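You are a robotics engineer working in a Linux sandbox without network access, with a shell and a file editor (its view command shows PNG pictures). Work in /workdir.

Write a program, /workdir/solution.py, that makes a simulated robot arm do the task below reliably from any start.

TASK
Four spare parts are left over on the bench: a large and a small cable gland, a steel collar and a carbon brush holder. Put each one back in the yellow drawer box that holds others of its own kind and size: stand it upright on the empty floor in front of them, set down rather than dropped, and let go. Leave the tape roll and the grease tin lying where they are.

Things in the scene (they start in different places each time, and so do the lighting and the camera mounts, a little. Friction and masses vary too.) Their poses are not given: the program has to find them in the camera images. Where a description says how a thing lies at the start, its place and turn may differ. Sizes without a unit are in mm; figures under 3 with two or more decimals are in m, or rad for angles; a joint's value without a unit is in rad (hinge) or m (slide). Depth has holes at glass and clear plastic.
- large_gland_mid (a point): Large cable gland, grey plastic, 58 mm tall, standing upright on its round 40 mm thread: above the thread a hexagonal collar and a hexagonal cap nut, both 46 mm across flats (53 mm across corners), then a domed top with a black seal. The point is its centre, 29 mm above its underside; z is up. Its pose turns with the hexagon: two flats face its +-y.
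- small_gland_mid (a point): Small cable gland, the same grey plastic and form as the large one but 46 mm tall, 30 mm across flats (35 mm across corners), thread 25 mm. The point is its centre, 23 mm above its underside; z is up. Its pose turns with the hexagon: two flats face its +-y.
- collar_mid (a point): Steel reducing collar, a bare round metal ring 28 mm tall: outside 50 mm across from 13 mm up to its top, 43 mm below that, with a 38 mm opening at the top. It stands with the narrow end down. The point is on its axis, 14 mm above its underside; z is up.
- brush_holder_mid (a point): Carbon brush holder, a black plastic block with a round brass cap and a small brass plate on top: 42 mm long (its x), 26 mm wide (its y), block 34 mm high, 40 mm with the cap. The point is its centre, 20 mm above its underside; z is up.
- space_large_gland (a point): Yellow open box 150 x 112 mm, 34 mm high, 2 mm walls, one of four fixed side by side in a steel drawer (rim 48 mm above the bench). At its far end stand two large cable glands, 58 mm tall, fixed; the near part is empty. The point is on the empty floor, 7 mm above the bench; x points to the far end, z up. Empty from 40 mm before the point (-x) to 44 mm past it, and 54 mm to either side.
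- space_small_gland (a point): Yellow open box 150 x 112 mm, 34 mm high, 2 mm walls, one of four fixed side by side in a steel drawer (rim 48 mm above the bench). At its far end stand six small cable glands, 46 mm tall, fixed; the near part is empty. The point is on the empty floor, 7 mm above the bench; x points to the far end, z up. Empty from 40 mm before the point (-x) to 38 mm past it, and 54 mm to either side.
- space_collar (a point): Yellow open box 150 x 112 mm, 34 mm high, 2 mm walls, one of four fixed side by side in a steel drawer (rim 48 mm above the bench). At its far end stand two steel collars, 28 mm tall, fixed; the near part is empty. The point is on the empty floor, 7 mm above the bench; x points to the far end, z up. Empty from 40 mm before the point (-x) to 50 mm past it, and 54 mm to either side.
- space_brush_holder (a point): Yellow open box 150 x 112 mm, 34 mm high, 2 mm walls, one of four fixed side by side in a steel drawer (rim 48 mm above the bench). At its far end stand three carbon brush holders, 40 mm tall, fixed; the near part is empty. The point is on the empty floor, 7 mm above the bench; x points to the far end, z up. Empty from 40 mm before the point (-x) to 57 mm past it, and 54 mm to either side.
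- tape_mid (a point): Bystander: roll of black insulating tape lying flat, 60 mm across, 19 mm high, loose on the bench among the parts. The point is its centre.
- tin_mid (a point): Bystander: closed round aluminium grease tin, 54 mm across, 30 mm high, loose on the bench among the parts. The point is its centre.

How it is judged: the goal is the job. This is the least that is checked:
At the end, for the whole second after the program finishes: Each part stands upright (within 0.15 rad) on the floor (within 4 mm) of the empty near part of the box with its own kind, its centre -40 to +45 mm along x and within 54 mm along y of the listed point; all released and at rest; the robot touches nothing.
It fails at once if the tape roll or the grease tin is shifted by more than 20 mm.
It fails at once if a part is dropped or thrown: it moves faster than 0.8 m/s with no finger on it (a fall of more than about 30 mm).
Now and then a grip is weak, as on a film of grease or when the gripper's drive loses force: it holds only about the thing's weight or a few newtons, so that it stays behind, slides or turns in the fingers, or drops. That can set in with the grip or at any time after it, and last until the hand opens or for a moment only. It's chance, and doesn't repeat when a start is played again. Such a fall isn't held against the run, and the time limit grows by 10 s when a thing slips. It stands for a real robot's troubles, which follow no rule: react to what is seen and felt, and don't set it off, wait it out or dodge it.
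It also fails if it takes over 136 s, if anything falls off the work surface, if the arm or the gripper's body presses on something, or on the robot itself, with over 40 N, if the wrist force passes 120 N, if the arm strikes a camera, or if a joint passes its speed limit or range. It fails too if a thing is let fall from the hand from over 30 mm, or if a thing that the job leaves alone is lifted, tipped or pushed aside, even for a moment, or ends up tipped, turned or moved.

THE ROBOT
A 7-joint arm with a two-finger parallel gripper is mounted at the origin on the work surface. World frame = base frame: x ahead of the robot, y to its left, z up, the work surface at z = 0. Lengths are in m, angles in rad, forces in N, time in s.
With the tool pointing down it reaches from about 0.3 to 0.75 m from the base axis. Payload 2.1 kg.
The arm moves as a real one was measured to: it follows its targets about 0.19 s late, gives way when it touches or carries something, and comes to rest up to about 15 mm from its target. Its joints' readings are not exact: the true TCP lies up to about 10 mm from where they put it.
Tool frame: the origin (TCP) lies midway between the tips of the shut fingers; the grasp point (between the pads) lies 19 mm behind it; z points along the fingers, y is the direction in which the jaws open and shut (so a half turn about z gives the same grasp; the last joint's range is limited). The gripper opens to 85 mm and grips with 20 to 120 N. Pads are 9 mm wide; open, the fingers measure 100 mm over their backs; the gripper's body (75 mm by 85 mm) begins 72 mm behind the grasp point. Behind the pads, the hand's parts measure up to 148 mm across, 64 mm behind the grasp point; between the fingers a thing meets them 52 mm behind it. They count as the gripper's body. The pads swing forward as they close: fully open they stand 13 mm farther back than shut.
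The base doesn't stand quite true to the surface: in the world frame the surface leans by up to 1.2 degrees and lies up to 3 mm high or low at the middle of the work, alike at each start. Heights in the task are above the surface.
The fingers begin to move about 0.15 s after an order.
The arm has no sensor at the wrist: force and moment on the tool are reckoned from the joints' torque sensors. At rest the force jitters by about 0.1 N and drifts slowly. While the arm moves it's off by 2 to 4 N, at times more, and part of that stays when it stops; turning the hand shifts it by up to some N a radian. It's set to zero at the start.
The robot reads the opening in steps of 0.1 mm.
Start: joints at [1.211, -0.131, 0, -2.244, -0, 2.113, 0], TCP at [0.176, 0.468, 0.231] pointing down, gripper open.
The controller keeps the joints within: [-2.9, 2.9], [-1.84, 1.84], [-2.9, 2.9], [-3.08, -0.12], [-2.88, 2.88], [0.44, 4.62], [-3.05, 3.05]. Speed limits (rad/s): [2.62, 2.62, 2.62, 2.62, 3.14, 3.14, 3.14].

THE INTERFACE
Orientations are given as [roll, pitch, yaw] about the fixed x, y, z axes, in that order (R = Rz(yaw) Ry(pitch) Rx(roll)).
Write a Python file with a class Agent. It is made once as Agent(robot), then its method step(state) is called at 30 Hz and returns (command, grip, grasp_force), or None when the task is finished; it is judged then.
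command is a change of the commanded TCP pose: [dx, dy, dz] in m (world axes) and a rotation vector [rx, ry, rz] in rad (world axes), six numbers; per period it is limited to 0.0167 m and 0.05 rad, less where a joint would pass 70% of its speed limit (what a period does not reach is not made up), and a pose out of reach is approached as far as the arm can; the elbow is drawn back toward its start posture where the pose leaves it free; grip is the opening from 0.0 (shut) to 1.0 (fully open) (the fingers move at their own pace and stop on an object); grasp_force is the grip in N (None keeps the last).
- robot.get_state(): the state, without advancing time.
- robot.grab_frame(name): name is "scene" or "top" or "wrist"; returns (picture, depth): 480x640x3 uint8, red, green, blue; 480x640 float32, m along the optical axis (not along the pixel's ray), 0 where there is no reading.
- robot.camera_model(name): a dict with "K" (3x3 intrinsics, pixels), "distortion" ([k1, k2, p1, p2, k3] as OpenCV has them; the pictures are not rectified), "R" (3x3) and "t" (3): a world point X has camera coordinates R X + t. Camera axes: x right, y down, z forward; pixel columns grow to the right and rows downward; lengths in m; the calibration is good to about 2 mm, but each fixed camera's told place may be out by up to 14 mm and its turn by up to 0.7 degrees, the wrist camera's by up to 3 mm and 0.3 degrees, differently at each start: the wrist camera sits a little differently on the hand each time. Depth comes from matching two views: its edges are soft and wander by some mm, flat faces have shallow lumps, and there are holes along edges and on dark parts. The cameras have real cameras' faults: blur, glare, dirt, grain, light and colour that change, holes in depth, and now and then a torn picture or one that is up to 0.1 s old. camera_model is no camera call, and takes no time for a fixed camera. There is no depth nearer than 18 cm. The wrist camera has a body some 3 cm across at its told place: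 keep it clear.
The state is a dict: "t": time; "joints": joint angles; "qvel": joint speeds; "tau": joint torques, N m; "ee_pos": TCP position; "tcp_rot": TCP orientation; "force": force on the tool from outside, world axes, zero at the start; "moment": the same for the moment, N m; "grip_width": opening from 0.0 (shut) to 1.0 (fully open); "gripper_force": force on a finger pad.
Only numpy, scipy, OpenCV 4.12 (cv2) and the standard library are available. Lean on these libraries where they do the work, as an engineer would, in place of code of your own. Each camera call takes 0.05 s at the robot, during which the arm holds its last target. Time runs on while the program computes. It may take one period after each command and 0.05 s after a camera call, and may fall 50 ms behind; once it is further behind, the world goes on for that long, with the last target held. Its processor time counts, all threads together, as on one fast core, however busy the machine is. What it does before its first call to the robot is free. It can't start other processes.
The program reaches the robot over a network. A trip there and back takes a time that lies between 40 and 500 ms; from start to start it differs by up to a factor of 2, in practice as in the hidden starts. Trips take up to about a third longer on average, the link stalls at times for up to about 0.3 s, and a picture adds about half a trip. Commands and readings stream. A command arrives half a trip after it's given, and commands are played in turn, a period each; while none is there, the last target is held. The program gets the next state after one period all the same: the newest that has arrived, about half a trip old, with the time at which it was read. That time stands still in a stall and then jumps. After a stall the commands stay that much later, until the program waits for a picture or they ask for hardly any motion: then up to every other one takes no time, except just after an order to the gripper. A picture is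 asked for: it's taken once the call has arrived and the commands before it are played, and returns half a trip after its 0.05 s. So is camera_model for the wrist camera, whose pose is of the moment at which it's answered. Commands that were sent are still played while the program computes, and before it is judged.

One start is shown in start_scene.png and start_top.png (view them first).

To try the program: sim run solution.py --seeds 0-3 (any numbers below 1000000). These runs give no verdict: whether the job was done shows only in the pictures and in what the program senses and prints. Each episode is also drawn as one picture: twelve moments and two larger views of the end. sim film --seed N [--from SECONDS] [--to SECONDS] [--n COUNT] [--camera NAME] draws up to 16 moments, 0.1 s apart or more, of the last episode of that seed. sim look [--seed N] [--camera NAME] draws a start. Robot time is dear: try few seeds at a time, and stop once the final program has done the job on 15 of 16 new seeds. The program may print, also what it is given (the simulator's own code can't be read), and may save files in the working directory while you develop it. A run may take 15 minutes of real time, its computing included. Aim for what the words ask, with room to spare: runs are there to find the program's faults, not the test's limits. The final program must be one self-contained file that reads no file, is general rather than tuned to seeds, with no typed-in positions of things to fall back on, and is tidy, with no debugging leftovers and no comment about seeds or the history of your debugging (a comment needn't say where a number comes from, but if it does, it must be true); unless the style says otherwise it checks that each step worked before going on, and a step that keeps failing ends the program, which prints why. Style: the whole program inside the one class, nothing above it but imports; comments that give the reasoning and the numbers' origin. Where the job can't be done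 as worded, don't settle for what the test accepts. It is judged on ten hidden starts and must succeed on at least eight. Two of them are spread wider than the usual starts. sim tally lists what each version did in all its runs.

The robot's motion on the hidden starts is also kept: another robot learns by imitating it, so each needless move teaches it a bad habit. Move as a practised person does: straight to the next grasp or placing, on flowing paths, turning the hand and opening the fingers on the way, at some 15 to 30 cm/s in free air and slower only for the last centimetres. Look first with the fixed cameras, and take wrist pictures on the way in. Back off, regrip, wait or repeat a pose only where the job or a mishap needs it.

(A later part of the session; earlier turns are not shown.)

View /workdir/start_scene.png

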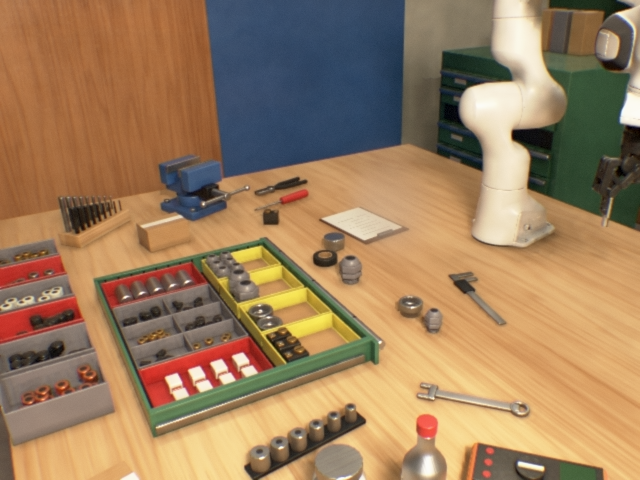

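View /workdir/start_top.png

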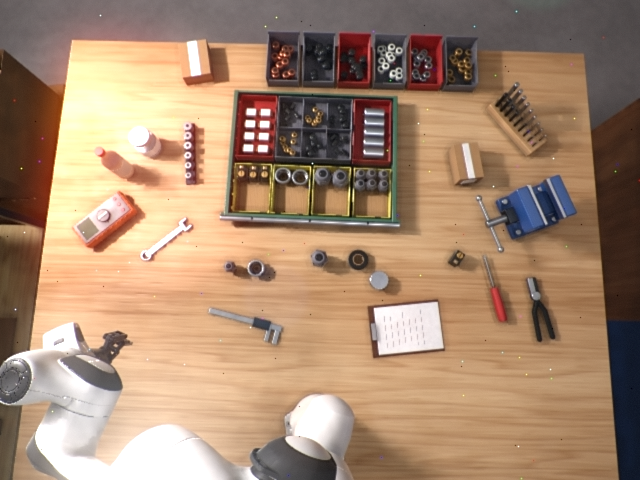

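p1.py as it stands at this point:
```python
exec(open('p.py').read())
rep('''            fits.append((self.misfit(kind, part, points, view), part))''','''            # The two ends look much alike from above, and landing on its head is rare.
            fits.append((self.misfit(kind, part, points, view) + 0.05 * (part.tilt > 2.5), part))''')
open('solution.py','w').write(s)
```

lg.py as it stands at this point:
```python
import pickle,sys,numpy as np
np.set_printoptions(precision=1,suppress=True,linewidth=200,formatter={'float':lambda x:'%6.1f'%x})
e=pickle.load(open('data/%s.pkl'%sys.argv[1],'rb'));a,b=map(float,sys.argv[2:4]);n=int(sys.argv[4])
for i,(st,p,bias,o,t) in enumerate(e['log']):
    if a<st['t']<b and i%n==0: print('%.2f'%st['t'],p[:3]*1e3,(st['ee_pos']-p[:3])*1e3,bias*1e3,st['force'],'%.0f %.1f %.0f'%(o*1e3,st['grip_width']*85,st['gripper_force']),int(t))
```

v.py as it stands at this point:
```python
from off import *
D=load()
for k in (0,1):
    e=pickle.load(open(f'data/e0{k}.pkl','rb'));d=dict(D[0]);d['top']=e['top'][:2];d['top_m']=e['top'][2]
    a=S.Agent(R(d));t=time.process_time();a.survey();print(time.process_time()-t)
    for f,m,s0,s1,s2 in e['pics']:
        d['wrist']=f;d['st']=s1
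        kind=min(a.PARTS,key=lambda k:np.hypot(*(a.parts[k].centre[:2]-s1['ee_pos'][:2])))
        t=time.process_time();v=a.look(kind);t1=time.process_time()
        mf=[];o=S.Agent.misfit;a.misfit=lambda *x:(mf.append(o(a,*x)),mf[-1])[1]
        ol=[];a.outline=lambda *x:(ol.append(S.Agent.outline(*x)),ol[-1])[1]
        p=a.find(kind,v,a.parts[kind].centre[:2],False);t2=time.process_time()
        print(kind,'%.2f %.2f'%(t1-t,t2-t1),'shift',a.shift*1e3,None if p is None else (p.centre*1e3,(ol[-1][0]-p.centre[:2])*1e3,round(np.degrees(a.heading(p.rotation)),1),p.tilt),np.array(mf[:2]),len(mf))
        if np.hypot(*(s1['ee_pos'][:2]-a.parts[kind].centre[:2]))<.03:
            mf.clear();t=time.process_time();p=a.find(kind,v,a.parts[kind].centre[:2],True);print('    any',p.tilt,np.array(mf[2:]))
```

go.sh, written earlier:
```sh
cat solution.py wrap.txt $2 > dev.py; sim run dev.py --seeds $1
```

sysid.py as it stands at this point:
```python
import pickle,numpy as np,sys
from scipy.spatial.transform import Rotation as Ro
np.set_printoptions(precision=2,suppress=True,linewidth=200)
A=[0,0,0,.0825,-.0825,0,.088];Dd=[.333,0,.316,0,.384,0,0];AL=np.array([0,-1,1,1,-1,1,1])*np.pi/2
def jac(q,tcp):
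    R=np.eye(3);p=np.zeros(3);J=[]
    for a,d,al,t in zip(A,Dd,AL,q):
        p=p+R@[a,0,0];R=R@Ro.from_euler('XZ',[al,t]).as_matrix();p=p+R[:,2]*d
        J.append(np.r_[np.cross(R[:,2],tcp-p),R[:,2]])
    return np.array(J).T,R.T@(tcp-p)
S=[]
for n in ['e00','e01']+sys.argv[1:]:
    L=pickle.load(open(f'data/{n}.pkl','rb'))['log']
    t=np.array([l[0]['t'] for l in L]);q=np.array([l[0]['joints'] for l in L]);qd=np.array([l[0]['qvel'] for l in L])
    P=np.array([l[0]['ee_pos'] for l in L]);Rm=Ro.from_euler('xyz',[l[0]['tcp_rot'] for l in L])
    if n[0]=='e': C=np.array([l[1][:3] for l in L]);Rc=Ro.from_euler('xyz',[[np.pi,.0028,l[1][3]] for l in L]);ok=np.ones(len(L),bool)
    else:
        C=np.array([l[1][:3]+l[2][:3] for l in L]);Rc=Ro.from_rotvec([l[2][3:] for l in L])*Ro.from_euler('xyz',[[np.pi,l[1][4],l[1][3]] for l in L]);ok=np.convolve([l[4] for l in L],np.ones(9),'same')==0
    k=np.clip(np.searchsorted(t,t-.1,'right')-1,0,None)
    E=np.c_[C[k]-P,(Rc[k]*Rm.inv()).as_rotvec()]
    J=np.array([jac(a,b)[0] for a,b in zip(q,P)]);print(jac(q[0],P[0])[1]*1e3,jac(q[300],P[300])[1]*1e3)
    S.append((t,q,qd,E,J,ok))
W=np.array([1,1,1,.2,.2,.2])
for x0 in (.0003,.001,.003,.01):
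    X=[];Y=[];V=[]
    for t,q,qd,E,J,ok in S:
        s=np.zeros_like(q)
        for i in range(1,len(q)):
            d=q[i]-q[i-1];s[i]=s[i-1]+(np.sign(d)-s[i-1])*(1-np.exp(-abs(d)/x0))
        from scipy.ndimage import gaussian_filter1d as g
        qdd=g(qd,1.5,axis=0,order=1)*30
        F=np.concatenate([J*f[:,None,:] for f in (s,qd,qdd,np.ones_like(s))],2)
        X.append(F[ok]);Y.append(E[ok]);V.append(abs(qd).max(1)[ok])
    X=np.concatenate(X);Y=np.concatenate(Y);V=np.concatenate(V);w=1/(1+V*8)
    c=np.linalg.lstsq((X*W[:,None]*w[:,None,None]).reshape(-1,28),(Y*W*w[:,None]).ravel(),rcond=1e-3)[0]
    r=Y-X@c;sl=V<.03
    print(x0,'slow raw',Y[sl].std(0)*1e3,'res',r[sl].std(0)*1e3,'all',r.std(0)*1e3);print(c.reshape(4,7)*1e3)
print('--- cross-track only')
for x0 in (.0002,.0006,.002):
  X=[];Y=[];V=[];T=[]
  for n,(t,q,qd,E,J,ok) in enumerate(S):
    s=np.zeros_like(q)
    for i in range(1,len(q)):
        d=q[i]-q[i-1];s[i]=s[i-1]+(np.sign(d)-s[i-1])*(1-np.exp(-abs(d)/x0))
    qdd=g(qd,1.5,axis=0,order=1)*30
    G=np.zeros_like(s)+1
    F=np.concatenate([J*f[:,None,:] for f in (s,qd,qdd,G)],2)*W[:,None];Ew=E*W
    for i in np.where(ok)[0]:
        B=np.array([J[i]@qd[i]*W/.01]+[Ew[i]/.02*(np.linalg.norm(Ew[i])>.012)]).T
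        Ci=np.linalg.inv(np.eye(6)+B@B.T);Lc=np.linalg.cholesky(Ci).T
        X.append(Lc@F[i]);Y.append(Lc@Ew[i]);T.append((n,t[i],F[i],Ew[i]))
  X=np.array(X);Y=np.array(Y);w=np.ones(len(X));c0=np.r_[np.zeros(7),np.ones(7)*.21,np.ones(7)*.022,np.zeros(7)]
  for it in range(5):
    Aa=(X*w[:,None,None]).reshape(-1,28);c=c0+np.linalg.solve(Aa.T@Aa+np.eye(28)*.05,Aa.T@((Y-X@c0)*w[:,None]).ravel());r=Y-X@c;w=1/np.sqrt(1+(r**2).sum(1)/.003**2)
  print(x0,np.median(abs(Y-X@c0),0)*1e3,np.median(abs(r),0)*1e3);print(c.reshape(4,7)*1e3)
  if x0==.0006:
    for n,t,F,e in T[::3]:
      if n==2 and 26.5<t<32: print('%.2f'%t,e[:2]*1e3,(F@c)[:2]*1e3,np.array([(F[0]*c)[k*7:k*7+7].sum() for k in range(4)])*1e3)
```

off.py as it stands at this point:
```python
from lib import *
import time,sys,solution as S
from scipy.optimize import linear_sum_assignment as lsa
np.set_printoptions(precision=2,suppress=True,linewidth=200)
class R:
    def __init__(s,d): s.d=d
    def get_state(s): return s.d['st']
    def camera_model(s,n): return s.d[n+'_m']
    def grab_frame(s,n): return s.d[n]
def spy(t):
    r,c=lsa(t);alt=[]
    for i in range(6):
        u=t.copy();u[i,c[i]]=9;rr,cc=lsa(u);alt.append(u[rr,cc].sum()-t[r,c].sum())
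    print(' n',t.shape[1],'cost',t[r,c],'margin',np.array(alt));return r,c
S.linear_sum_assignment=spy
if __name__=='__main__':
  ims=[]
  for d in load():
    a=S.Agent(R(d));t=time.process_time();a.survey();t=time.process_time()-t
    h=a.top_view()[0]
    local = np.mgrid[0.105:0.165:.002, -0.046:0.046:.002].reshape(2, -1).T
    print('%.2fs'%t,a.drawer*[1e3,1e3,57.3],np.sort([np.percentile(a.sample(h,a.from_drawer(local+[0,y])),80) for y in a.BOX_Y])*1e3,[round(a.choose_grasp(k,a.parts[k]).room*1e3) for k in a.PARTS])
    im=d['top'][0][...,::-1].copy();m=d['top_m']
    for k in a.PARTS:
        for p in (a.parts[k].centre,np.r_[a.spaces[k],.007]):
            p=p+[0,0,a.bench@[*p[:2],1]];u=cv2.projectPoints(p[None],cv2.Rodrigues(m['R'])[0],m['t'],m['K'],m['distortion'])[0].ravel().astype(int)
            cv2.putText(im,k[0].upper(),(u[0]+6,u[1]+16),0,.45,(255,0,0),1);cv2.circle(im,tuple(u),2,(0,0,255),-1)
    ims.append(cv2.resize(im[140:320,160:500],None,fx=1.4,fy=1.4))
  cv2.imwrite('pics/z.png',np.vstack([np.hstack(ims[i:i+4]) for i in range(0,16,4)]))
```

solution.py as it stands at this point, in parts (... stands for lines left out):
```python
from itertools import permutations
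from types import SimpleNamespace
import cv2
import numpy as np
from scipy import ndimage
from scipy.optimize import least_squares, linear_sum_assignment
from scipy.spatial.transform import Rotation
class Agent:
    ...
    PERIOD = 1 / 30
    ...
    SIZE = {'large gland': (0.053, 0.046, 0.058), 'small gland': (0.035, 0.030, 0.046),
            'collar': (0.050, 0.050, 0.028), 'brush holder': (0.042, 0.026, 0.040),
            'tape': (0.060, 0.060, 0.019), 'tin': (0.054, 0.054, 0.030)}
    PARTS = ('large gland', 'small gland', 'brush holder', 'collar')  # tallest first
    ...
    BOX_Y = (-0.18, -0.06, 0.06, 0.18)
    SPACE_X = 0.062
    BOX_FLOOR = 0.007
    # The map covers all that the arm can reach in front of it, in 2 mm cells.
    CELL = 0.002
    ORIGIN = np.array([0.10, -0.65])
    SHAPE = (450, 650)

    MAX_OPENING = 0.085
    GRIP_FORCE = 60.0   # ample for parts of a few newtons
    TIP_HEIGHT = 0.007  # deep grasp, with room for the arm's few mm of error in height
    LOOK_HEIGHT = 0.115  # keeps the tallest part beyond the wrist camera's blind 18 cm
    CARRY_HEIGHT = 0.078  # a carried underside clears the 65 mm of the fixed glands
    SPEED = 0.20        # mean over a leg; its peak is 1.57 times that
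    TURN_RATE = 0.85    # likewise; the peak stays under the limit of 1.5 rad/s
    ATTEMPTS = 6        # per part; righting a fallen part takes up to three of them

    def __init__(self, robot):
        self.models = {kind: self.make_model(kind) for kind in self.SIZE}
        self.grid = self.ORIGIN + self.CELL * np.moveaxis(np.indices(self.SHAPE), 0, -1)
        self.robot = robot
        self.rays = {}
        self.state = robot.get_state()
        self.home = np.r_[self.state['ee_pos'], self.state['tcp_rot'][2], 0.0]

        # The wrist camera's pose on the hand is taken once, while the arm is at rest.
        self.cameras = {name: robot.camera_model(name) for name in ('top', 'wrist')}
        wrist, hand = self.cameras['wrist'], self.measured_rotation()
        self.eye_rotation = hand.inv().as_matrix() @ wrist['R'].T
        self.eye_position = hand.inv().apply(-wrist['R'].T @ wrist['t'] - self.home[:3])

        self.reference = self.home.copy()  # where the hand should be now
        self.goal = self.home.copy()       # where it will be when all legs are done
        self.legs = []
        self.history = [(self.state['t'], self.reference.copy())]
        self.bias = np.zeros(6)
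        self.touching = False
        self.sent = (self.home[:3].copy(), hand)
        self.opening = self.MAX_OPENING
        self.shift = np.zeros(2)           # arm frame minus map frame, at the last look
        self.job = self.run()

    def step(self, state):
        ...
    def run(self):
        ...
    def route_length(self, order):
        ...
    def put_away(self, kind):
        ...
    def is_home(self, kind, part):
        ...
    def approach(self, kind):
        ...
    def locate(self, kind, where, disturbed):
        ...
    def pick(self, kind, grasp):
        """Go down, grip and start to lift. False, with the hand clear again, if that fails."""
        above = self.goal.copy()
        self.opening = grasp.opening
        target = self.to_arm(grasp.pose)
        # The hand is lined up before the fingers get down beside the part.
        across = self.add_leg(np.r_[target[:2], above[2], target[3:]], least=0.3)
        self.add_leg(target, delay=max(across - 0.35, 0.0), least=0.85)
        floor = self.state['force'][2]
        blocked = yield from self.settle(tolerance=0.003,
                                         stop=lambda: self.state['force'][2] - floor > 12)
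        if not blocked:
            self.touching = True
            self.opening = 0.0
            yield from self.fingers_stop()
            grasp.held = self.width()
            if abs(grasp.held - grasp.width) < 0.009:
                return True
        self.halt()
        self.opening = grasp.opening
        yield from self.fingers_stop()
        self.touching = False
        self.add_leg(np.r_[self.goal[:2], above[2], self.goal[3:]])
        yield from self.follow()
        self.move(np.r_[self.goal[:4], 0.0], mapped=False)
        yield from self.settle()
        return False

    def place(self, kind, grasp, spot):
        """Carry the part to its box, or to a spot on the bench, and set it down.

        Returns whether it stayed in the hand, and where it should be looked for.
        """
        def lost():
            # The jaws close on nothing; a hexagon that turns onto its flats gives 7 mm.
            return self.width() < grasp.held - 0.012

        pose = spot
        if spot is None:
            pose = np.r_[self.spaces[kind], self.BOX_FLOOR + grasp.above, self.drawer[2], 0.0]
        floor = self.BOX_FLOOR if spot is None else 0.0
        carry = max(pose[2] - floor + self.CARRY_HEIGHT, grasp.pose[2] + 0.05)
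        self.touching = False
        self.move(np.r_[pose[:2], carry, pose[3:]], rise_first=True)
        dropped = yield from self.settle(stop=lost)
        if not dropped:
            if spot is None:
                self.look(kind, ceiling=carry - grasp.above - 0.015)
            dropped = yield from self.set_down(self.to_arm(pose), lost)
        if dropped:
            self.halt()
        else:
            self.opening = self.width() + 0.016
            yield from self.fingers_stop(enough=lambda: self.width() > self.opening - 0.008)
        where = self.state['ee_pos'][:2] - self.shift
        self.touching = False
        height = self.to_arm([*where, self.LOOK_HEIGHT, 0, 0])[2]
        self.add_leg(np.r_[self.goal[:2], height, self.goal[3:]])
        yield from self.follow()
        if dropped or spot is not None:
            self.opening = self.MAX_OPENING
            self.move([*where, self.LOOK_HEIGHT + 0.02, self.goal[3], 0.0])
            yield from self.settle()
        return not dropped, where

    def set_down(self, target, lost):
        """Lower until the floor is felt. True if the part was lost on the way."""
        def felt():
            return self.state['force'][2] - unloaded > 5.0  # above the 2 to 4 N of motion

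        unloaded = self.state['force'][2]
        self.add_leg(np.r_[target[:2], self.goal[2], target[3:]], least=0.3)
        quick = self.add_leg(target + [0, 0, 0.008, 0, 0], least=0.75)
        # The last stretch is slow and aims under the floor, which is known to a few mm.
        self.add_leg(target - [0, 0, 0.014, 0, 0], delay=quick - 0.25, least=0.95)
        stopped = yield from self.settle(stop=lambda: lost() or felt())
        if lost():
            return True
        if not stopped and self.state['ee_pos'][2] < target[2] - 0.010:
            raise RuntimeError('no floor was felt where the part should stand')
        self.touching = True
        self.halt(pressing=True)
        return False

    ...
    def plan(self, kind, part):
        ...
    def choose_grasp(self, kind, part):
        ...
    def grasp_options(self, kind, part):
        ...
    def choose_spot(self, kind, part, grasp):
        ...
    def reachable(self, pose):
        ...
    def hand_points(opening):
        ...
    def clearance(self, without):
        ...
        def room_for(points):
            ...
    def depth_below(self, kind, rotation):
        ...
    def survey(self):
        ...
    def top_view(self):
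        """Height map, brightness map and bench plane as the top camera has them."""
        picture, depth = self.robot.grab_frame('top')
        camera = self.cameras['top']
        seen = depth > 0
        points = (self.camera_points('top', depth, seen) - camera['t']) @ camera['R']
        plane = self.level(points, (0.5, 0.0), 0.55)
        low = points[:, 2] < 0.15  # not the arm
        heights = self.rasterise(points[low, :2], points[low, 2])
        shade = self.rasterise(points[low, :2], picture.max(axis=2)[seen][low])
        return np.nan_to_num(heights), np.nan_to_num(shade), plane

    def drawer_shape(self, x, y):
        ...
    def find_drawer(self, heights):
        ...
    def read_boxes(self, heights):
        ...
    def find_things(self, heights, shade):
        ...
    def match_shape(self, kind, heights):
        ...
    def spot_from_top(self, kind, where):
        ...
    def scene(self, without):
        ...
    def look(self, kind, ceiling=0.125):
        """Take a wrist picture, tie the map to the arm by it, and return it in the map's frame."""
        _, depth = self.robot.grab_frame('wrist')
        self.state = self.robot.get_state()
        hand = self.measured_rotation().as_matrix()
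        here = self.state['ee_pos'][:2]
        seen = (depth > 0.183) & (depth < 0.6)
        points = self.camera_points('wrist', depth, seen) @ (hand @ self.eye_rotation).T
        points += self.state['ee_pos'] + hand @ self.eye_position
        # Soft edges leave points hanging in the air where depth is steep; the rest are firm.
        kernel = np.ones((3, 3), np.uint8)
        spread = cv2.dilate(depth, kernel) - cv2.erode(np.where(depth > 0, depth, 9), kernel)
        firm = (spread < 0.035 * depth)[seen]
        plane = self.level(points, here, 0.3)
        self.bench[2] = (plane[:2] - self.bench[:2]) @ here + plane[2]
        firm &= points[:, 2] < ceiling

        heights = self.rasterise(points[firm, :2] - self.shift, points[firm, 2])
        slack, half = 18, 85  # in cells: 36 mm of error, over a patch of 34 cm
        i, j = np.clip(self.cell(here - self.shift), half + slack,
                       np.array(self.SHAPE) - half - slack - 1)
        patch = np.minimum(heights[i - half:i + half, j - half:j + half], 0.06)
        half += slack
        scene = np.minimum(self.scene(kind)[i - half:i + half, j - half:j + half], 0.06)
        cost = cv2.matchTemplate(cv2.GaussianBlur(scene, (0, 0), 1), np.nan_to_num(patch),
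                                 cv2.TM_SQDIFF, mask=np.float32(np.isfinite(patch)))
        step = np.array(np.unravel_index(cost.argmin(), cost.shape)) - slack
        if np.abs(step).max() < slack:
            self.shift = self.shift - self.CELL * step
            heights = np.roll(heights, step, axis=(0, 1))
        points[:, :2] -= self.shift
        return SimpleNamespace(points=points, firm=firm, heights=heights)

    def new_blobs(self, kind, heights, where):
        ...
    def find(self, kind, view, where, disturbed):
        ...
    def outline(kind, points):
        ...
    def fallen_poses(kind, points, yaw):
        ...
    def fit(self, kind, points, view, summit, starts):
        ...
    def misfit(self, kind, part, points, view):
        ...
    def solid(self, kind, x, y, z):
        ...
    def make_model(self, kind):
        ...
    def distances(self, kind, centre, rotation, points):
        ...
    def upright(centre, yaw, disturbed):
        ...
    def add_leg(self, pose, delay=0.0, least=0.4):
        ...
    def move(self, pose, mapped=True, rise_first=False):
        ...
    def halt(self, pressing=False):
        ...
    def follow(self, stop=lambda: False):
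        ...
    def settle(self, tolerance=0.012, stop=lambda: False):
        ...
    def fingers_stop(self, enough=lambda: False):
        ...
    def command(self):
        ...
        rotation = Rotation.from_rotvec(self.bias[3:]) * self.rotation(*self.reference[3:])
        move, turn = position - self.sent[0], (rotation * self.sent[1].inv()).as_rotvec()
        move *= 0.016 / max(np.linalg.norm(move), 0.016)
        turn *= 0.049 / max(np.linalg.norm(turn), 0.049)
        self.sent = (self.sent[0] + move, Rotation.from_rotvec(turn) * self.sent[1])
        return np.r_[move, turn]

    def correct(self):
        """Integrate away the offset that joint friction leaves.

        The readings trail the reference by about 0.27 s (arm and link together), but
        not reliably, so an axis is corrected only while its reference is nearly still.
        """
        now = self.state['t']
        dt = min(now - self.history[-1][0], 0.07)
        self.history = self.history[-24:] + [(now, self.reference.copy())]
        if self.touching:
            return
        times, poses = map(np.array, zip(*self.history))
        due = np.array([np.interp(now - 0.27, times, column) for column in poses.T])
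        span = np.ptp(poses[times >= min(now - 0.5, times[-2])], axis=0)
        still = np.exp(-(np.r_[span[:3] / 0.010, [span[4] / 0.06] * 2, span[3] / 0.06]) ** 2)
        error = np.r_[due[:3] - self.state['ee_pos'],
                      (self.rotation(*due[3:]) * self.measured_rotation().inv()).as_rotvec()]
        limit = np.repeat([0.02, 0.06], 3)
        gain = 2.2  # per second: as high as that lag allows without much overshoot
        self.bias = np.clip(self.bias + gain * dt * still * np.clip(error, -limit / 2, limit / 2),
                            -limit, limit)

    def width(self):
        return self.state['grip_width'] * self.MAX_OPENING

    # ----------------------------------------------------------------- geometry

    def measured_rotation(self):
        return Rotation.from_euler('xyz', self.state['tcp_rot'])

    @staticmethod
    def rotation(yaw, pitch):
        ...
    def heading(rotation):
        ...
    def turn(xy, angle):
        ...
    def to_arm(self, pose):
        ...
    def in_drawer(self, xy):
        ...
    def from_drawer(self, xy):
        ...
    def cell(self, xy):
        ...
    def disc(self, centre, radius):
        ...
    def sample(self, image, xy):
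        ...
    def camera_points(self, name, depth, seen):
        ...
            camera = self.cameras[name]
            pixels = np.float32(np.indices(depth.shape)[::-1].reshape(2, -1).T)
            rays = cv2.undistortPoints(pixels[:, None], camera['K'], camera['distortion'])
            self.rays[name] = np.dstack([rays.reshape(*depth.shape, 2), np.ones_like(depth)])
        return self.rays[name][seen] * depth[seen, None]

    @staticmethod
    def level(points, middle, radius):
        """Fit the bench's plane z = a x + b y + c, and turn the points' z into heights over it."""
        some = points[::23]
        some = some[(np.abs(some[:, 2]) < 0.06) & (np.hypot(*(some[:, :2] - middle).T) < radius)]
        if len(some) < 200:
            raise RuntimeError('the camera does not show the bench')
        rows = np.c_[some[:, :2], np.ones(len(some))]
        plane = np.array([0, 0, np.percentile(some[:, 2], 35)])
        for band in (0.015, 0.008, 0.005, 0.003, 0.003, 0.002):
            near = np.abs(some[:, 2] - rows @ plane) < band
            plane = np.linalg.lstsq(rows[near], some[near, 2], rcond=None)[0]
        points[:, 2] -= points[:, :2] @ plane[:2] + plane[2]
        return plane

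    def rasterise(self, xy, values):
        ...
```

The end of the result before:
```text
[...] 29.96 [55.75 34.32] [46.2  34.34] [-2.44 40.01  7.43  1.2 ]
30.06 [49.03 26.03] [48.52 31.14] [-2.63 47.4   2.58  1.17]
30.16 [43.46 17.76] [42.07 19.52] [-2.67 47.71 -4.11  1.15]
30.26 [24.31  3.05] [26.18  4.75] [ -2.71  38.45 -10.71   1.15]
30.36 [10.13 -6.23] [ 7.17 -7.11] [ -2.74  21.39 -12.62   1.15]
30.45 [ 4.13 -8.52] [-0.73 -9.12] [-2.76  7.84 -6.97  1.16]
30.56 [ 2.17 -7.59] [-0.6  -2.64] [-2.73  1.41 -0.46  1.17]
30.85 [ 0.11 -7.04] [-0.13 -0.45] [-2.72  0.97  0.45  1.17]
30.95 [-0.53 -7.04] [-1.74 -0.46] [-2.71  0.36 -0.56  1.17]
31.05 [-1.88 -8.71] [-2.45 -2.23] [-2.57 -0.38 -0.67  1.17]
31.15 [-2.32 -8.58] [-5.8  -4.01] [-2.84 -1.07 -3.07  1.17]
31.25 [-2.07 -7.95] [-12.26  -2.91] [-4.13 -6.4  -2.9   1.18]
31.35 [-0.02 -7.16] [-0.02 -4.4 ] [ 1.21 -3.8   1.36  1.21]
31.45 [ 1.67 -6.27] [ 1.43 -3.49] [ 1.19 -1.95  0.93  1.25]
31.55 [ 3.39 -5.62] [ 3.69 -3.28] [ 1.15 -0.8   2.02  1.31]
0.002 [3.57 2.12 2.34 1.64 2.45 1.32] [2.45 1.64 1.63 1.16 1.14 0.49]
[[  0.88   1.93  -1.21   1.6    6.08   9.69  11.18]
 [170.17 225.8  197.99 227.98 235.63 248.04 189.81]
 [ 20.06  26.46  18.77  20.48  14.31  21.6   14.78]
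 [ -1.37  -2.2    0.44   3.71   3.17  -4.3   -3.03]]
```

```bash
cd /workdir; cat > p1.py <<'E'
exec(open('p.py').read())
between("    def correct(self)","    def width(self)",'''    def correct(self):
        """Integrate away the offset that joint friction leaves.

        The readings trail the commands by about 0.27 s (arm and link together), but not
        reliably, so an axis is corrected only while its reference is nearly still.
        """
        now = self.state['t']
        dt = min(now - self.history[-1][0], 0.07)
        self.history = self.history[-24:] + [np.r_[now, self.reference, self.bias]]
        if self.touching:
            return
        past = np.array(self.history)
        then = np.array([np.interp(now - 0.27, past[:, 0], column) for column in past.T])
        due, old_bias = then[1:6], then[6:]
        span = np.ptp(past[past[:, 0] >= min(now - 0.5, past[-2, 0]), 1:6], axis=0)
        still = np.exp(-(np.r_[span[:3] / 0.010, [span[4] / 0.06] * 2, span[3] / 0.06]) ** 2)
        error = np.r_[due[:3] - self.state['ee_pos'],
                      (self.rotation(*due[3:]) * self.measured_rotation().inv()).as_rotvec()]
        error -= self.bias - old_bias  # what is on its way is not asked for twice
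        # At speed the error is mostly inertia's and passes by itself.
        gain = 1.0 + 2.5 * np.exp(-(np.linalg.norm(span[:3]) / 0.035) ** 2)
        limit = np.repeat([0.02, 0.06], 3)
        self.bias = np.clip(self.bias + gain * dt * still * np.clip(error, -limit / 2, limit / 2),
                            -limit, limit)

''')
rep('''        self.history = [(self.state['t'], self.reference.copy())]
        self.bias = np.zeros(6)
''','''        self.bias = np.zeros(6)            # added to the reference so that the arm meets it
        self.history = [np.r_[self.state['t'], self.reference, self.bias]]
''')
rep('''        self.add_leg(target, delay=max(across - 0.35, 0.0), least=0.85)
''','''        delay = max(across - 0.45, 0.0)
        delay += self.add_leg(target + [0, 0, 0.015, 0, 0], delay, least=0.7)
        self.add_leg(target, delay - 0.3, least=0.55)
''')
rep('''            grasp.held = self.width()
''','''            grasp.held = self.width()
            grasp.above += self.state['ee_pos'][2] - target[2]
''')
rep("target + [0, 0, 0.008, 0, 0], least=0.75","target + [0, 0, 0.010, 0, 0], least=0.65")
rep("target - [0, 0, 0.014, 0, 0], delay=quick - 0.25, least=0.95","target - [0, 0, 0.014, 0, 0], delay=quick - 0.35, least=1.1")
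rep("self.opening = self.width() + 0.016","self.opening = max(self.width() + 0.012, grasp.width + 0.016)")
rep("enough=lambda: self.width() > self.opening - 0.008","enough=lambda: self.width() > self.opening - 0.006")
rep("TIP_HEIGHT = 0.007","TIP_HEIGHT = 0.005")
rep("plane = self.level(points, here, 0.3)","""sample = points[::23]
        x, y = self.in_drawer(sample[:, :2] - self.shift)
        bare = (x < -0.04) | (np.abs(y) > 0.29)  # the boxes' floors could pass for the bench
        plane = self.level(points, sample[bare], here, 0.3)""")
rep("self.level(points, (0.5, 0.0), 0.55)","self.level(points, points[::23], (0.5, 0.0), 0.55)")
between("    def level(","        if len(some)",'''    def level(points, sample, middle, radius):
        """Fit the bench z = a x + b y + c to a sample; the points' z become heights over it."""
        near = np.hypot(*(sample[:, :2] - middle).T) < radius
        some = sample[near & (np.abs(sample[:, 2]) < 0.06)]
''')
open('solution.py','w').write(s)
E
python3 p1.py; sh go.sh 2-5
```

```text
seed 2: ran (34.82 s, 0.7 s of it while the program computed)
  peaks (forces smoothed over 0.04 s; joint_speed as a share of its limit): {'wrist_N': 8.77, 'joint_speed': 0.39}
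  printed:
    2.7  see collar [458.2 302.7  13.9] tilt 0.00 mf 0.51 shift [10. -2.] inbox [-188.3  163.5]
    4.4  pick True yaw 0.09 pitch 0.00 open 74 room 18 w 45.8 F 60 err [1.3 1.4 0.1] [ 0.4 -0.8 -0. ]
    7.5  down lost False w 45.8 F 62 err [-2.  -0.1 -1. ] [-6.  -2.7 13.6]
    8.6  see collar [634.  131.4  20.8] tilt 0.00 mf 0.50 shift [-4. -4.] inbox [-2.   3.6]
    10.5  see brush holder [439.9 -49.7  20.1] tilt 0.00 mf 0.54 shift [-4. -6.] inbox [-184.3  170.6]
    12.3  pick True yaw 0.39 pitch 0.00 open 50 room 17 w 23.5 F 60 err [ 1.9 -1.4  4.1] [ 0.5 -1.9 -0.9]
    15.4  down lost False w 23.5 F 61 err [-2.6  1.  -1. ] [-4.8 -0.7  9.7]
    16.5  see brush holder [ 615.  -229.1   27.2] tilt 0.00 mf 0.41 shift [ -8. -10.] inbox [1.8 2.7]
    18.2  see large gland [ 449.7 -383.2   29.6] tilt 0.00 mf 0.39 shift [ -8. -14.] inbox [-153.4 -281.6]
    20.6  pick True yaw -0.64 pitch 0.00 open 70 room 14 w 50.0 F 62 err [ 4.7 -1.   1.1] [-2.2 -1.1 -1.6]
    24.6  down lost False w 50.0 F 63 err [ 1.2 -1.6 -0.3] [-2.8 -1.5  6.1]
    25.7  see large gland [ 621.  -115.    36.5] tilt 0.00 mf 0.29 shift [-6. -8.] inbox [ 0.5 -3.1]
    27.2  see small gland [ 462.2 -158.7   23.6] tilt 0.00 mf 0.61 shift [-4. -6.] inbox [-155.2 -176.7]
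    29.0  pick True yaw -0.34 pitch 0.00 open 54 room 45 w 30.9 F 60 err [ 1.7 -0.8  3.2] [-2.1 -1.7 -0.7]
    32.1  down lost False w 30.9 F 62 err [-2.1  0.4 -1. ] [-6.  -1.9 16.8]
    33.2  see small gland [628.7   4.8  30.4] tilt 0.00 mf 0.36 shift [-6. -6.] inbox [ 0.7 -3. ]
    All four parts stand in their boxes.
    /workdir/data/rd003.pkl
seed 3: ran (43.2 s, 1.01 s of it while the program computed)
  peaks (forces smoothed over 0.04 s; joint_speed as a share of its limit): {'wrist_N': 8.3, 'joint_speed': 0.41}
  printed:
    2.6  see large gland [505.7 388.2  29.7] tilt 0.00 mf 0.41 shift [ 8. 14.] inbox [-27.8 254.7]
    4.3  pick True yaw 0.99 pitch 0.00 open 70 room 19 w 50.1 F 61 err [1.5 2.9 2.7] [-0.  -1.1 -2.6]
    7.8  down lost False w 50.1 F 62 err [-3.3  1.   0. ] [-2.1 -2.6  5.7]
    8.9  see large gland [535.3 135.5  36.6] tilt 0.00 mf 0.29 shift [6. 8.] inbox [-2.4  1.5]
    10.1  see small gland [414.9 195.8  23.5] tilt 0.00 mf 0.63 shift [10.  8.] inbox [-121.8  303.8]
    12.2  pick True yaw 0.53 pitch 0.00 open 54 room 19 w 30.9 F 61 err [ 1.  -2.2  4.6] [-0.3 -0.9 -2.9]
    15.7  down lost False w 30.9 F 62 err [-0.1  1.   0.1] [ 0.2 -1.1  3. ]
    16.6  see small gland [ 547.3 -103.9   30.6] tilt 0.00 mf 0.34 shift [4. 2.] inbox [5.5 2. ]
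    18.1  see brush holder [ 503.2 -301.1   20.4] tilt 0.00 mf 0.48 shift [4. 2.] inbox [ -41.8 -314.4]
    21.5  pick True yaw 1.27 pitch 0.00 open 66 room 27 w 39.6 F 62 err [ 1.2 -1.1  1.6] [ 0.  -1.  -1.6]
    The brush holder is not in the hand; looking for it.
    23.3  see brush holder [ 514.7 -312.8   20.3] tilt 0.00 mf 0.44 shift [2. 8.] inbox [ -30.5 -326.3]
    25.6  see brush holder [ 512.8 -305.6   20.3] tilt 0.00 mf 0.34 shift [4. 0.] inbox [ -32.3 -319.1]
    27.2  pick True yaw -0.30 pitch 0.00 open 50 room 16 w 23.7 F 60 err [ 1.6 -0.7 -1.4] [-0.1 -2.  -2.6]
    30.8  down lost False w 23.7 F 61 err [-5.2 -1.1 -0.2] [-2.1 -1.3  5. ]
    31.8  see brush holder [538.3  10.2  27.4] tilt 0.00 mf 0.39 shift [6. 6.] inbox [-1.5 -3.8]
    34.1  see collar [ 415.8 -332.5   13.7] tilt 0.00 mf 0.47 shift [4. 0.] inbox [-129.7 -584.4]
    35.9  pick True yaw -0.04 pitch 0.00 open 74 room 35 w 46.2 F 61 err [ 1.8 -0.6  2. ] [ 0.4 -1.4 -2.6]
    40.5  down lost False w 46.2 F 62 err [-3.8 -4.3 -1.2] [-2.6 -3.5  6.3]
    41.6  see collar [537.1 250.9  20.9] tilt 0.00 mf 0.51 shift [ 6. 10.] inbox [ 1.2 -3.1]
    All four parts stand in their boxes.
    /workdir/data/rfb8f.pkl
seed 4: ran (34.53 s, 0.74 s of it while the program computed)
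  peaks (forces smoothed over 0.04 s; joint_speed as a share of its limit): {'wrist_N': 15.41, 'joint_speed': 0.39}
  printed:
    3.1  see large gland [495.4 155.9  29.5] tilt 0.00 mf 0.47 shift [16. -4.] inbox [-137.1  148.8]
    5.6  pick True yaw 0.23 pitch 0.00 open 70 room 11 w 50.5 F 62 err [ 3.6  1.8 -0.2] [ 1.1  3.8 -1.4]
    8.9  down lost False w 50.5 F 63 err [ 1.1  1.  -1.3] [-1.2  1.8  4.4]
    9.8  see large gland [621.5  -0.3  36.5] tilt 0.00 mf 0.31 shift [12. -6.] inbox [1.2 3.2]
    11.3  see collar [439.8 -95.2  13.8] tilt 0.00 mf 0.46 shift [16. -6.] inbox [-172.4 -225.9]
    13.1  pick True yaw -0.12 pitch 0.00 open 74 room 23 w 44.9 F 61 err [ 1.6 -1.6  3.7] [ 0.8  4.7 -0.7]
    16.3  down lost False w 44.9 F 62 err [-2.2 -0.4 -1.3] [-2.5  1.8  8.6]
    17.3  see collar [631.6 113.4  20.9] tilt 0.00 mf 0.36 shift [12. -4.] inbox [ 2.1 -2.7]
    18.8  see small gland [462.1  13.5  23.4] tilt 0.00 mf 0.55 shift [16. -8.] inbox [-158.9  124.1]
    20.6  pick True yaw 0.17 pitch 0.00 open 54 room 45 w 31.2 F 60 err [1.7 0.2 3.7] [ 0.6  2.4 -0.4]
    23.4  down lost False w 30.7 F 66 err [-1.8  0.5  5. ] [-1.9  3.3  6.5]
    24.3  see small gland [ 610.3 -123.1   30.4] tilt 0.00 mf 0.31 shift [14. -8.] inbox [-0.2 -0.1]
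    25.8  see brush holder [ 437.3 -230.7   20.3] tilt 0.00 mf 0.37 shift [ 14. -10.] inbox [-164.  -481.3]
    27.6  pick True yaw -0.51 pitch 0.00 open 66 room 39 w 39.5 F 62 err [ 1.2 -1.6  4.9] [1.9 4.2 0.4]
    31.9  down lost False w 39.5 F 63 err [-1.6 -4.4 -0. ] [-1.8  0.7  9.8]
    32.9  see brush holder [641.2 232.7  27.2] tilt 0.00 mf 0.30 shift [12. -2.] inbox [ 2.1 -3. ]
    All four parts stand in their boxes.
    /workdir/data/r3ea5.pkl
seed 5: ran (36.31 s, 0.72 s of it while the program computed)
  peaks (forces smoothed over 0.04 s; joint_speed as a share of its limit): {'wrist_N': 11.16, 'joint_speed': 0.36}
  printed:
    2.4  see collar [398.6 352.   13.6] tilt 0.00 mf 0.43 shift [4. 2.] inbox [-211.   510.8]
    4.1  pick True yaw -0.14 pitch 0.00 open 74 room 55 w 46.3 F 62 err [2.  1.4 1.3] [ 2.5 -2.8 -1.3]
    8.8  down lost False w 46.3 F 63 err [-5.4  3.4  0.1] [-3.9 -0.4 16. ]
    9.9  see collar [ 587.8 -164.3   20.9] tilt 0.00 mf 0.52 shift [ 4. -6.] inbox [1.  3.5]
    11.6  see small gland [ 385.3 -312.9   23.4] tilt 0.00 mf 0.81 shift [ 8. -4.] inbox [-194.7 -274. ]
    13.6  pick True yaw -0.46 pitch 0.00 open 54 room 32 w 31.0 F 61 err [ 1.2 -1.9  5.4] [ 3.7 -2.8  0.3]
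    17.4  down lost False w 31.0 F 63 err [-2.  -0.1 -0.3] [-3.2 -0.9 15.2]
    18.4  see small gland [592.6 -48.7  30.6] tilt 0.00 mf 0.38 shift [ 6. -4.] inbox [ 0.6 -0.9]
    19.9  see brush holder [420.7 -46.2  20.3] tilt 0.00 mf 0.51 shift [10. -6.] inbox [-171.2 -126. ]
    21.8  pick True yaw -0.19 pitch 0.00 open 50 room 15 w 23.7 F 60 err [2.4 0.7 2.6] [ 2.1 -1.  -1.5]
    25.2  down lost False w 25.4 F 16 err [ 1.  -0.5 -4.7] [ 2.8 -2.5  2.2]
    26.2  see brush holder [593.8  70.9  27.3] tilt 0.00 mf 0.39 shift [ 6. -2.] inbox [-3.5 -1.3]
    28.0  see large gland [ 454.8 -142.6   29.5] tilt 0.00 mf 0.34 shift [8. 2.] inbox [-132.8 -340.8]
    29.8  pick True yaw 0.08 pitch 0.00 open 70 room 12 w 50.4 F 64 err [ 2.2 -0.6  5. ] [ 1.4 -1.3 -0.3]
    33.7  down lost False w 50.4 F 64 err [ 1.1 -0.2 -0.7] [ 0.7 -3.3  5.8]
    34.7  see large gland [606.2 189.3  36.5] tilt 0.00 mf 0.38 shift [4. 0.] inbox [ 3.7 -2.4]
    All four parts stand in their boxes.
    /workdir/data/rcf6e.pkl
seed 2 drawn, picture: /workdir/pics/film_24_2.png
seed 3 drawn, picture: /workdir/pics/film_24_3.png
seed 4 drawn, picture: /workdir/pics/film_24_4.png
seed 5 drawn, picture: /workdir/pics/film_24_5.png
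4 run
```

```bash
cd /workdir; python3 lg.py rfb8f 21.2 23.4 3; echo; python3 lg.py rcf6e 21.6 25.6 4; cat > rp.py <<'E'
from off import *
S.linear_sum_assignment=lsa
def replay(n):
    e=pickle.load(open(f'data/{n}.pkl','rb'));d={'st':e['st0'],'top_m':e['cams']['top'],'wrist_m':e['cams']['wrist'],'top':e['frames'][0][1]}
    a=S.Agent(R(d));a.survey();return a,d,e
E
cat > v.py <<'E'
from rp import *
ims=[]
for n in ('rfb8f','rcf6e'):
    a,d,e=replay(n);g=a.ground;o=dv(g,-.005,.06);o[g<.009]=60;ims.append(cv2.resize(o[80:330,80:570],None,fx=3,fy=3,interpolation=0))
cv2.imwrite('pics/z.png',np.vstack(ims))
E
python3 v.py
```

View /workdir/pics/z.png

```text
21.26 [ 507.2 -299.1    5.8] [  -0.1   -0.3   -0.3] [   3.8   -6.5    2.9  -13.9   -6.6    8.3] [  -1.6   -0.8   -0.8] 0 58.8 0 1
21.36 [ 507.2 -299.1    5.8] [   0.1   -0.4   -0.3] [   3.8   -6.5    2.9  -13.9   -6.6    8.3] [  -0.4   -1.2   -0.6] 0 43.9 0 1
21.46 [ 507.2 -299.1    6.4] [   1.2   -1.1    1.0] [   3.7   -6.3    2.8  -14.1   -7.3    9.3] [   0.0   -1.0   -1.6] 0 39.6 62 0
21.56 [ 507.2 -299.1   15.2] [   1.1   -1.0   -7.9] [   3.4   -6.1    2.5  -14.7   -8.9   11.6] [   0.2   -0.8   -2.3] 0 39.6 62 0
21.66 [ 507.2 -299.1   32.2] [   1.1   -1.0  -24.9] [   3.2   -5.9    2.4  -15.0   -9.8   12.7] [  -0.3   -1.0   -2.4] 0 41.2 17 0
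21.76 [ 507.2 -299.1   53.0] [   1.3   -1.2  -45.3] [   3.1   -5.8    2.4  -15.1  -10.2   13.1] [  -0.5   -0.8   -2.6] 0 41.5 8 0
21.86 [ 507.6 -295.8   71.8] [   3.0   -5.8  -59.5] [   2.9   -5.6    2.4  -15.0  -10.2   13.3] [   0.3    0.1   -4.0] 0 41.5 7 0
21.96 [ 508.7 -286.5   83.8] [   4.7  -16.9  -59.0] [   2.4   -5.5    2.4  -14.4   -9.5   13.4] [  -1.3   -0.4   -4.8] 0 41.5 5 0
22.06 [ 509.8 -277.1   86.7] [   4.6  -27.3  -42.6] [   1.8   -5.5    2.4  -13.5   -8.4   13.5] [  -0.7   -1.2   -3.3] 0 26.9 0 0
22.16 [ 509.8 -277.1   93.3] [   5.7  -26.3  -27.7] [   1.2   -5.5    2.4  -12.3   -7.1   13.4] [   0.1   -2.0   -3.6] 0 2.8 0 0
22.26 [ 509.8 -277.1  104.2] [   7.6  -20.2  -22.2] [   0.5   -5.5    2.4  -10.7   -5.5   13.2] [   0.5   -0.6    0.0] 0 0.0 0 0
22.36 [ 509.8 -277.1  112.9] [   8.3  -12.6  -22.3] [  -0.3   -5.4    2.4   -8.9   -3.6   12.5] [  -0.6   -1.6   -1.1] 0 0.0 0 0
22.46 [ 509.8 -277.1  114.8] [   7.5   -8.5  -18.7] [  -1.3   -5.1    2.4   -6.8   -1.7    9.8] [  -0.7    0.1   -2.9] 0 0.0 0 0
22.56 [ 510.5 -281.1  117.7] [   5.1   -3.5  -15.7] [  -2.2   -3.8    2.4   -4.9   -0.5    5.0] [  -0.3    0.1   -2.4] 85 0.0 0 0
22.66 [ 512.1 -290.7  124.8] [   2.1    6.7  -17.0] [  -2.7   -3.4    2.4   -3.4    0.3    1.4] [  -0.3   -1.0   -2.3] 85 0.0 0 0
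22.76 [ 513.8 -300.4  131.9] [  -0.7   16.4  -20.0] [  -3.0   -3.3    2.4   -1.9    1.0   -1.2] [   1.3   -0.5   -2.1] 85 7.2 0 0
22.86 [ 514.4 -304.4  134.8] [  -2.9   17.7  -19.3] [  -3.0   -3.3    2.4   -0.4    1.4   -3.4] [   1.3    0.6   -3.1] 85 22.1 0 0
22.96 [ 514.4 -304.4  134.8] [  -3.6   10.7  -13.5] [  -2.8   -3.3    2.5    1.3    1.4   -4.5] [   0.3   -0.2   -2.1] 85 37.0 0 0
23.06 [ 514.4 -304.4  134.8] [  -3.7    2.5   -6.8] [  -2.3   -3.3    2.5    3.2    1.4   -3.7] [   0.9    0.5   -1.9] 85 51.9 0 0
23.16 [ 514.4 -304.4  134.8] [  -3.5   -2.4   -2.5] [  -1.7   -3.3    2.7    5.6    1.8   -1.5] [  -0.2    0.3   -2.5] 85 66.8 0 0

21.69 [ 430.7  -52.2    6.4] [   1.3    0.9    1.7] [   7.2   -0.2    1.3    6.2  -16.5    2.8] [  -6.0    0.1   28.1] 0 24.5 37 1
21.83 [ 430.7  -52.2    8.8] [   2.4    0.8    0.1] [   6.7   -0.4    0.7    5.3  -14.3    4.4] [   2.6   -0.9   -1.7] 0 23.7 60 0
21.97 [ 430.7  -52.2   26.4] [   2.1    0.8  -17.8] [   6.1   -0.6    0.5    4.0  -11.7    6.3] [   2.9   -1.3   -0.9] 0 25.1 21 0
22.10 [ 430.7  -52.2   53.2] [   2.2    0.8  -44.6] [   5.8   -0.7    0.5    3.5  -10.7    7.1] [   2.9   -1.4   -1.3] 0 25.3 16 0
22.23 [ 437.8  -47.5   76.8] [  -3.1   -4.3  -64.9] [   5.5   -0.8    0.5    3.2   -9.6    7.6] [   2.9    0.1   -3.4] 0 25.3 16 0
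22.37 [ 457.4  -34.4   86.2] [ -19.9  -18.0  -57.3] [   5.5   -0.8    0.5    2.8   -8.7    8.3] [   3.4   -1.5   -1.9] 0 25.3 16 0
22.50 [ 486.4  -15.0   86.2] [ -42.2  -36.0  -30.3] [   5.5   -0.8    0.5    2.5   -7.8    8.7] [   1.6   -2.5   -1.8] 0 25.3 16 0
22.62 [ 520.4    7.8   86.2] [ -63.7  -51.7   -7.4] [   5.5   -0.8    0.5    2.4   -5.8    8.8] [   2.3   -2.6    0.7] 0 25.3 16 0
22.77 [ 554.2   30.5   86.2] [ -76.0  -56.6    5.9] [   5.5   -0.8    0.2    2.3   -2.1    8.8] [   1.1   -1.4    0.8] 0 25.3 16 0
22.89 [ 582.6   49.5   86.2] [ -78.9  -53.4    9.9] [   5.5   -0.8   -0.8    1.8    1.6    8.8] [   1.7   -1.2    0.8] 0 25.3 16 0
23.03 [ 601.2   62.0   86.2] [ -63.6  -39.4    9.1] [   5.5   -0.8   -2.0    0.7    5.2    8.7] [   3.1   -2.0   -1.0] 0 25.3 16 0
23.17 [ 607.3   66.1   86.2] [ -39.0  -22.0    5.4] [   5.5   -0.8   -2.6   -0.7    7.8    8.5] [   2.3   -1.8    0.8] 0 25.3 16 0
23.30 [ 607.3   66.1   86.2] [ -15.3   -6.7    0.2] [   5.5   -0.8   -2.7   -2.3    9.7    8.0] [   2.0   -2.4   -0.3] 0 25.3 16 0
23.43 [ 607.3   66.1   86.2] [  -2.1    0.9   -4.6] [   5.5   -0.8   -1.7   -5.5   11.7    5.7] [   3.9   -0.8   -0.5] 0 25.3 16 0
23.75 [ 606.6   66.5   84.7] [   3.8    1.5   -4.4] [   4.6   -1.5    0.8  -10.8   12.0    1.1] [   2.1   -3.0   -0.4] 0 25.3 16 0
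23.89 [ 602.8   69.1   73.7] [   8.2   -1.1    7.7] [   3.6   -2.0    1.6  -14.1   11.8   -1.5] [   2.4   -3.1   -0.8] 0 25.3 16 0
24.02 [ 601.3   70.1   56.0] [   9.6   -2.3   25.4] [   3.1   -2.2    1.6  -15.5   11.6   -2.4] [   2.4   -2.9   -1.3] 0 25.3 16 0
24.16 [ 601.3   70.1   37.6] [   6.9   -1.3   40.7] [   2.5   -2.1    1.6  -16.3   11.1   -3.0] [   2.5   -2.4    1.2] 0 25.3 16 0
24.29 [ 601.3   70.1   25.0] [   0.6    0.2   42.0] [   2.3   -2.1    1.6  -16.4    8.7   -3.3] [   2.7   -0.8    1.4] 0 25.3 16 0
24.43 [ 601.3   70.1   20.3] [  -2.4    0.7   28.7] [   2.6   -2.2    1.6  -16.3    5.2   -3.5] [   2.6   -1.2    0.1] 0 25.3 16 0
24.55 [ 601.3   70.1   15.8] [  -3.5    0.3   16.2] [   3.2   -2.3    1.6  -16.0    0.9   -3.7] [   3.5   -1.6   -0.9] 0 25.3 16 0
24.69 [ 601.3   70.1   11.4] [  -3.4   -0.3    8.9] [   4.0   -2.2    1.6  -15.6   -5.3   -3.7] [   2.9   -0.9    0.4] 0 25.3 16 0
24.82 [ 601.3   70.1    7.7] [  -2.0   -0.6    8.8] [   4.5   -2.1    1.6  -15.2  -10.2   -3.6] [   3.9   -2.3    0.5] 0 25.3 16 0
24.96 [ 601.3   70.1    5.2] [  -0.3   -0.6   10.5] [   4.4   -1.9    1.4  -14.6  -13.4   -3.6] [   2.2   -1.4    1.1] 0 25.4 16 0
25.08 [ 601.3   70.1    4.3] [   0.6   -0.5   10.4] [   4.2   -1.8    0.7  -14.0  -15.0   -3.8] [   3.3   -2.3    1.5] 0 25.4 16 0
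25.23 [ 601.3   70.1   12.6] [   1.3   -0.5   -0.1] [   4.2   -1.8    0.4  -13.9  -15.2   -3.8] [   3.0   -2.3    1.9] 42 25.4 16 1
25.36 [ 601.3   70.1   12.6] [   2.0   -0.5   -1.3] [   4.2   -1.8    0.4  -13.9  -15.2   -3.8] [   3.4   -0.5    0.9] 42 24.0 59 1
25.49 [ 601.3   70.1   13.7] [   1.9   -0.5   -2.3] [   4.0   -1.7    0.5  -13.5  -15.1   -4.0] [   2.8   -0.7    0.7] 42 36.2 0 0
```

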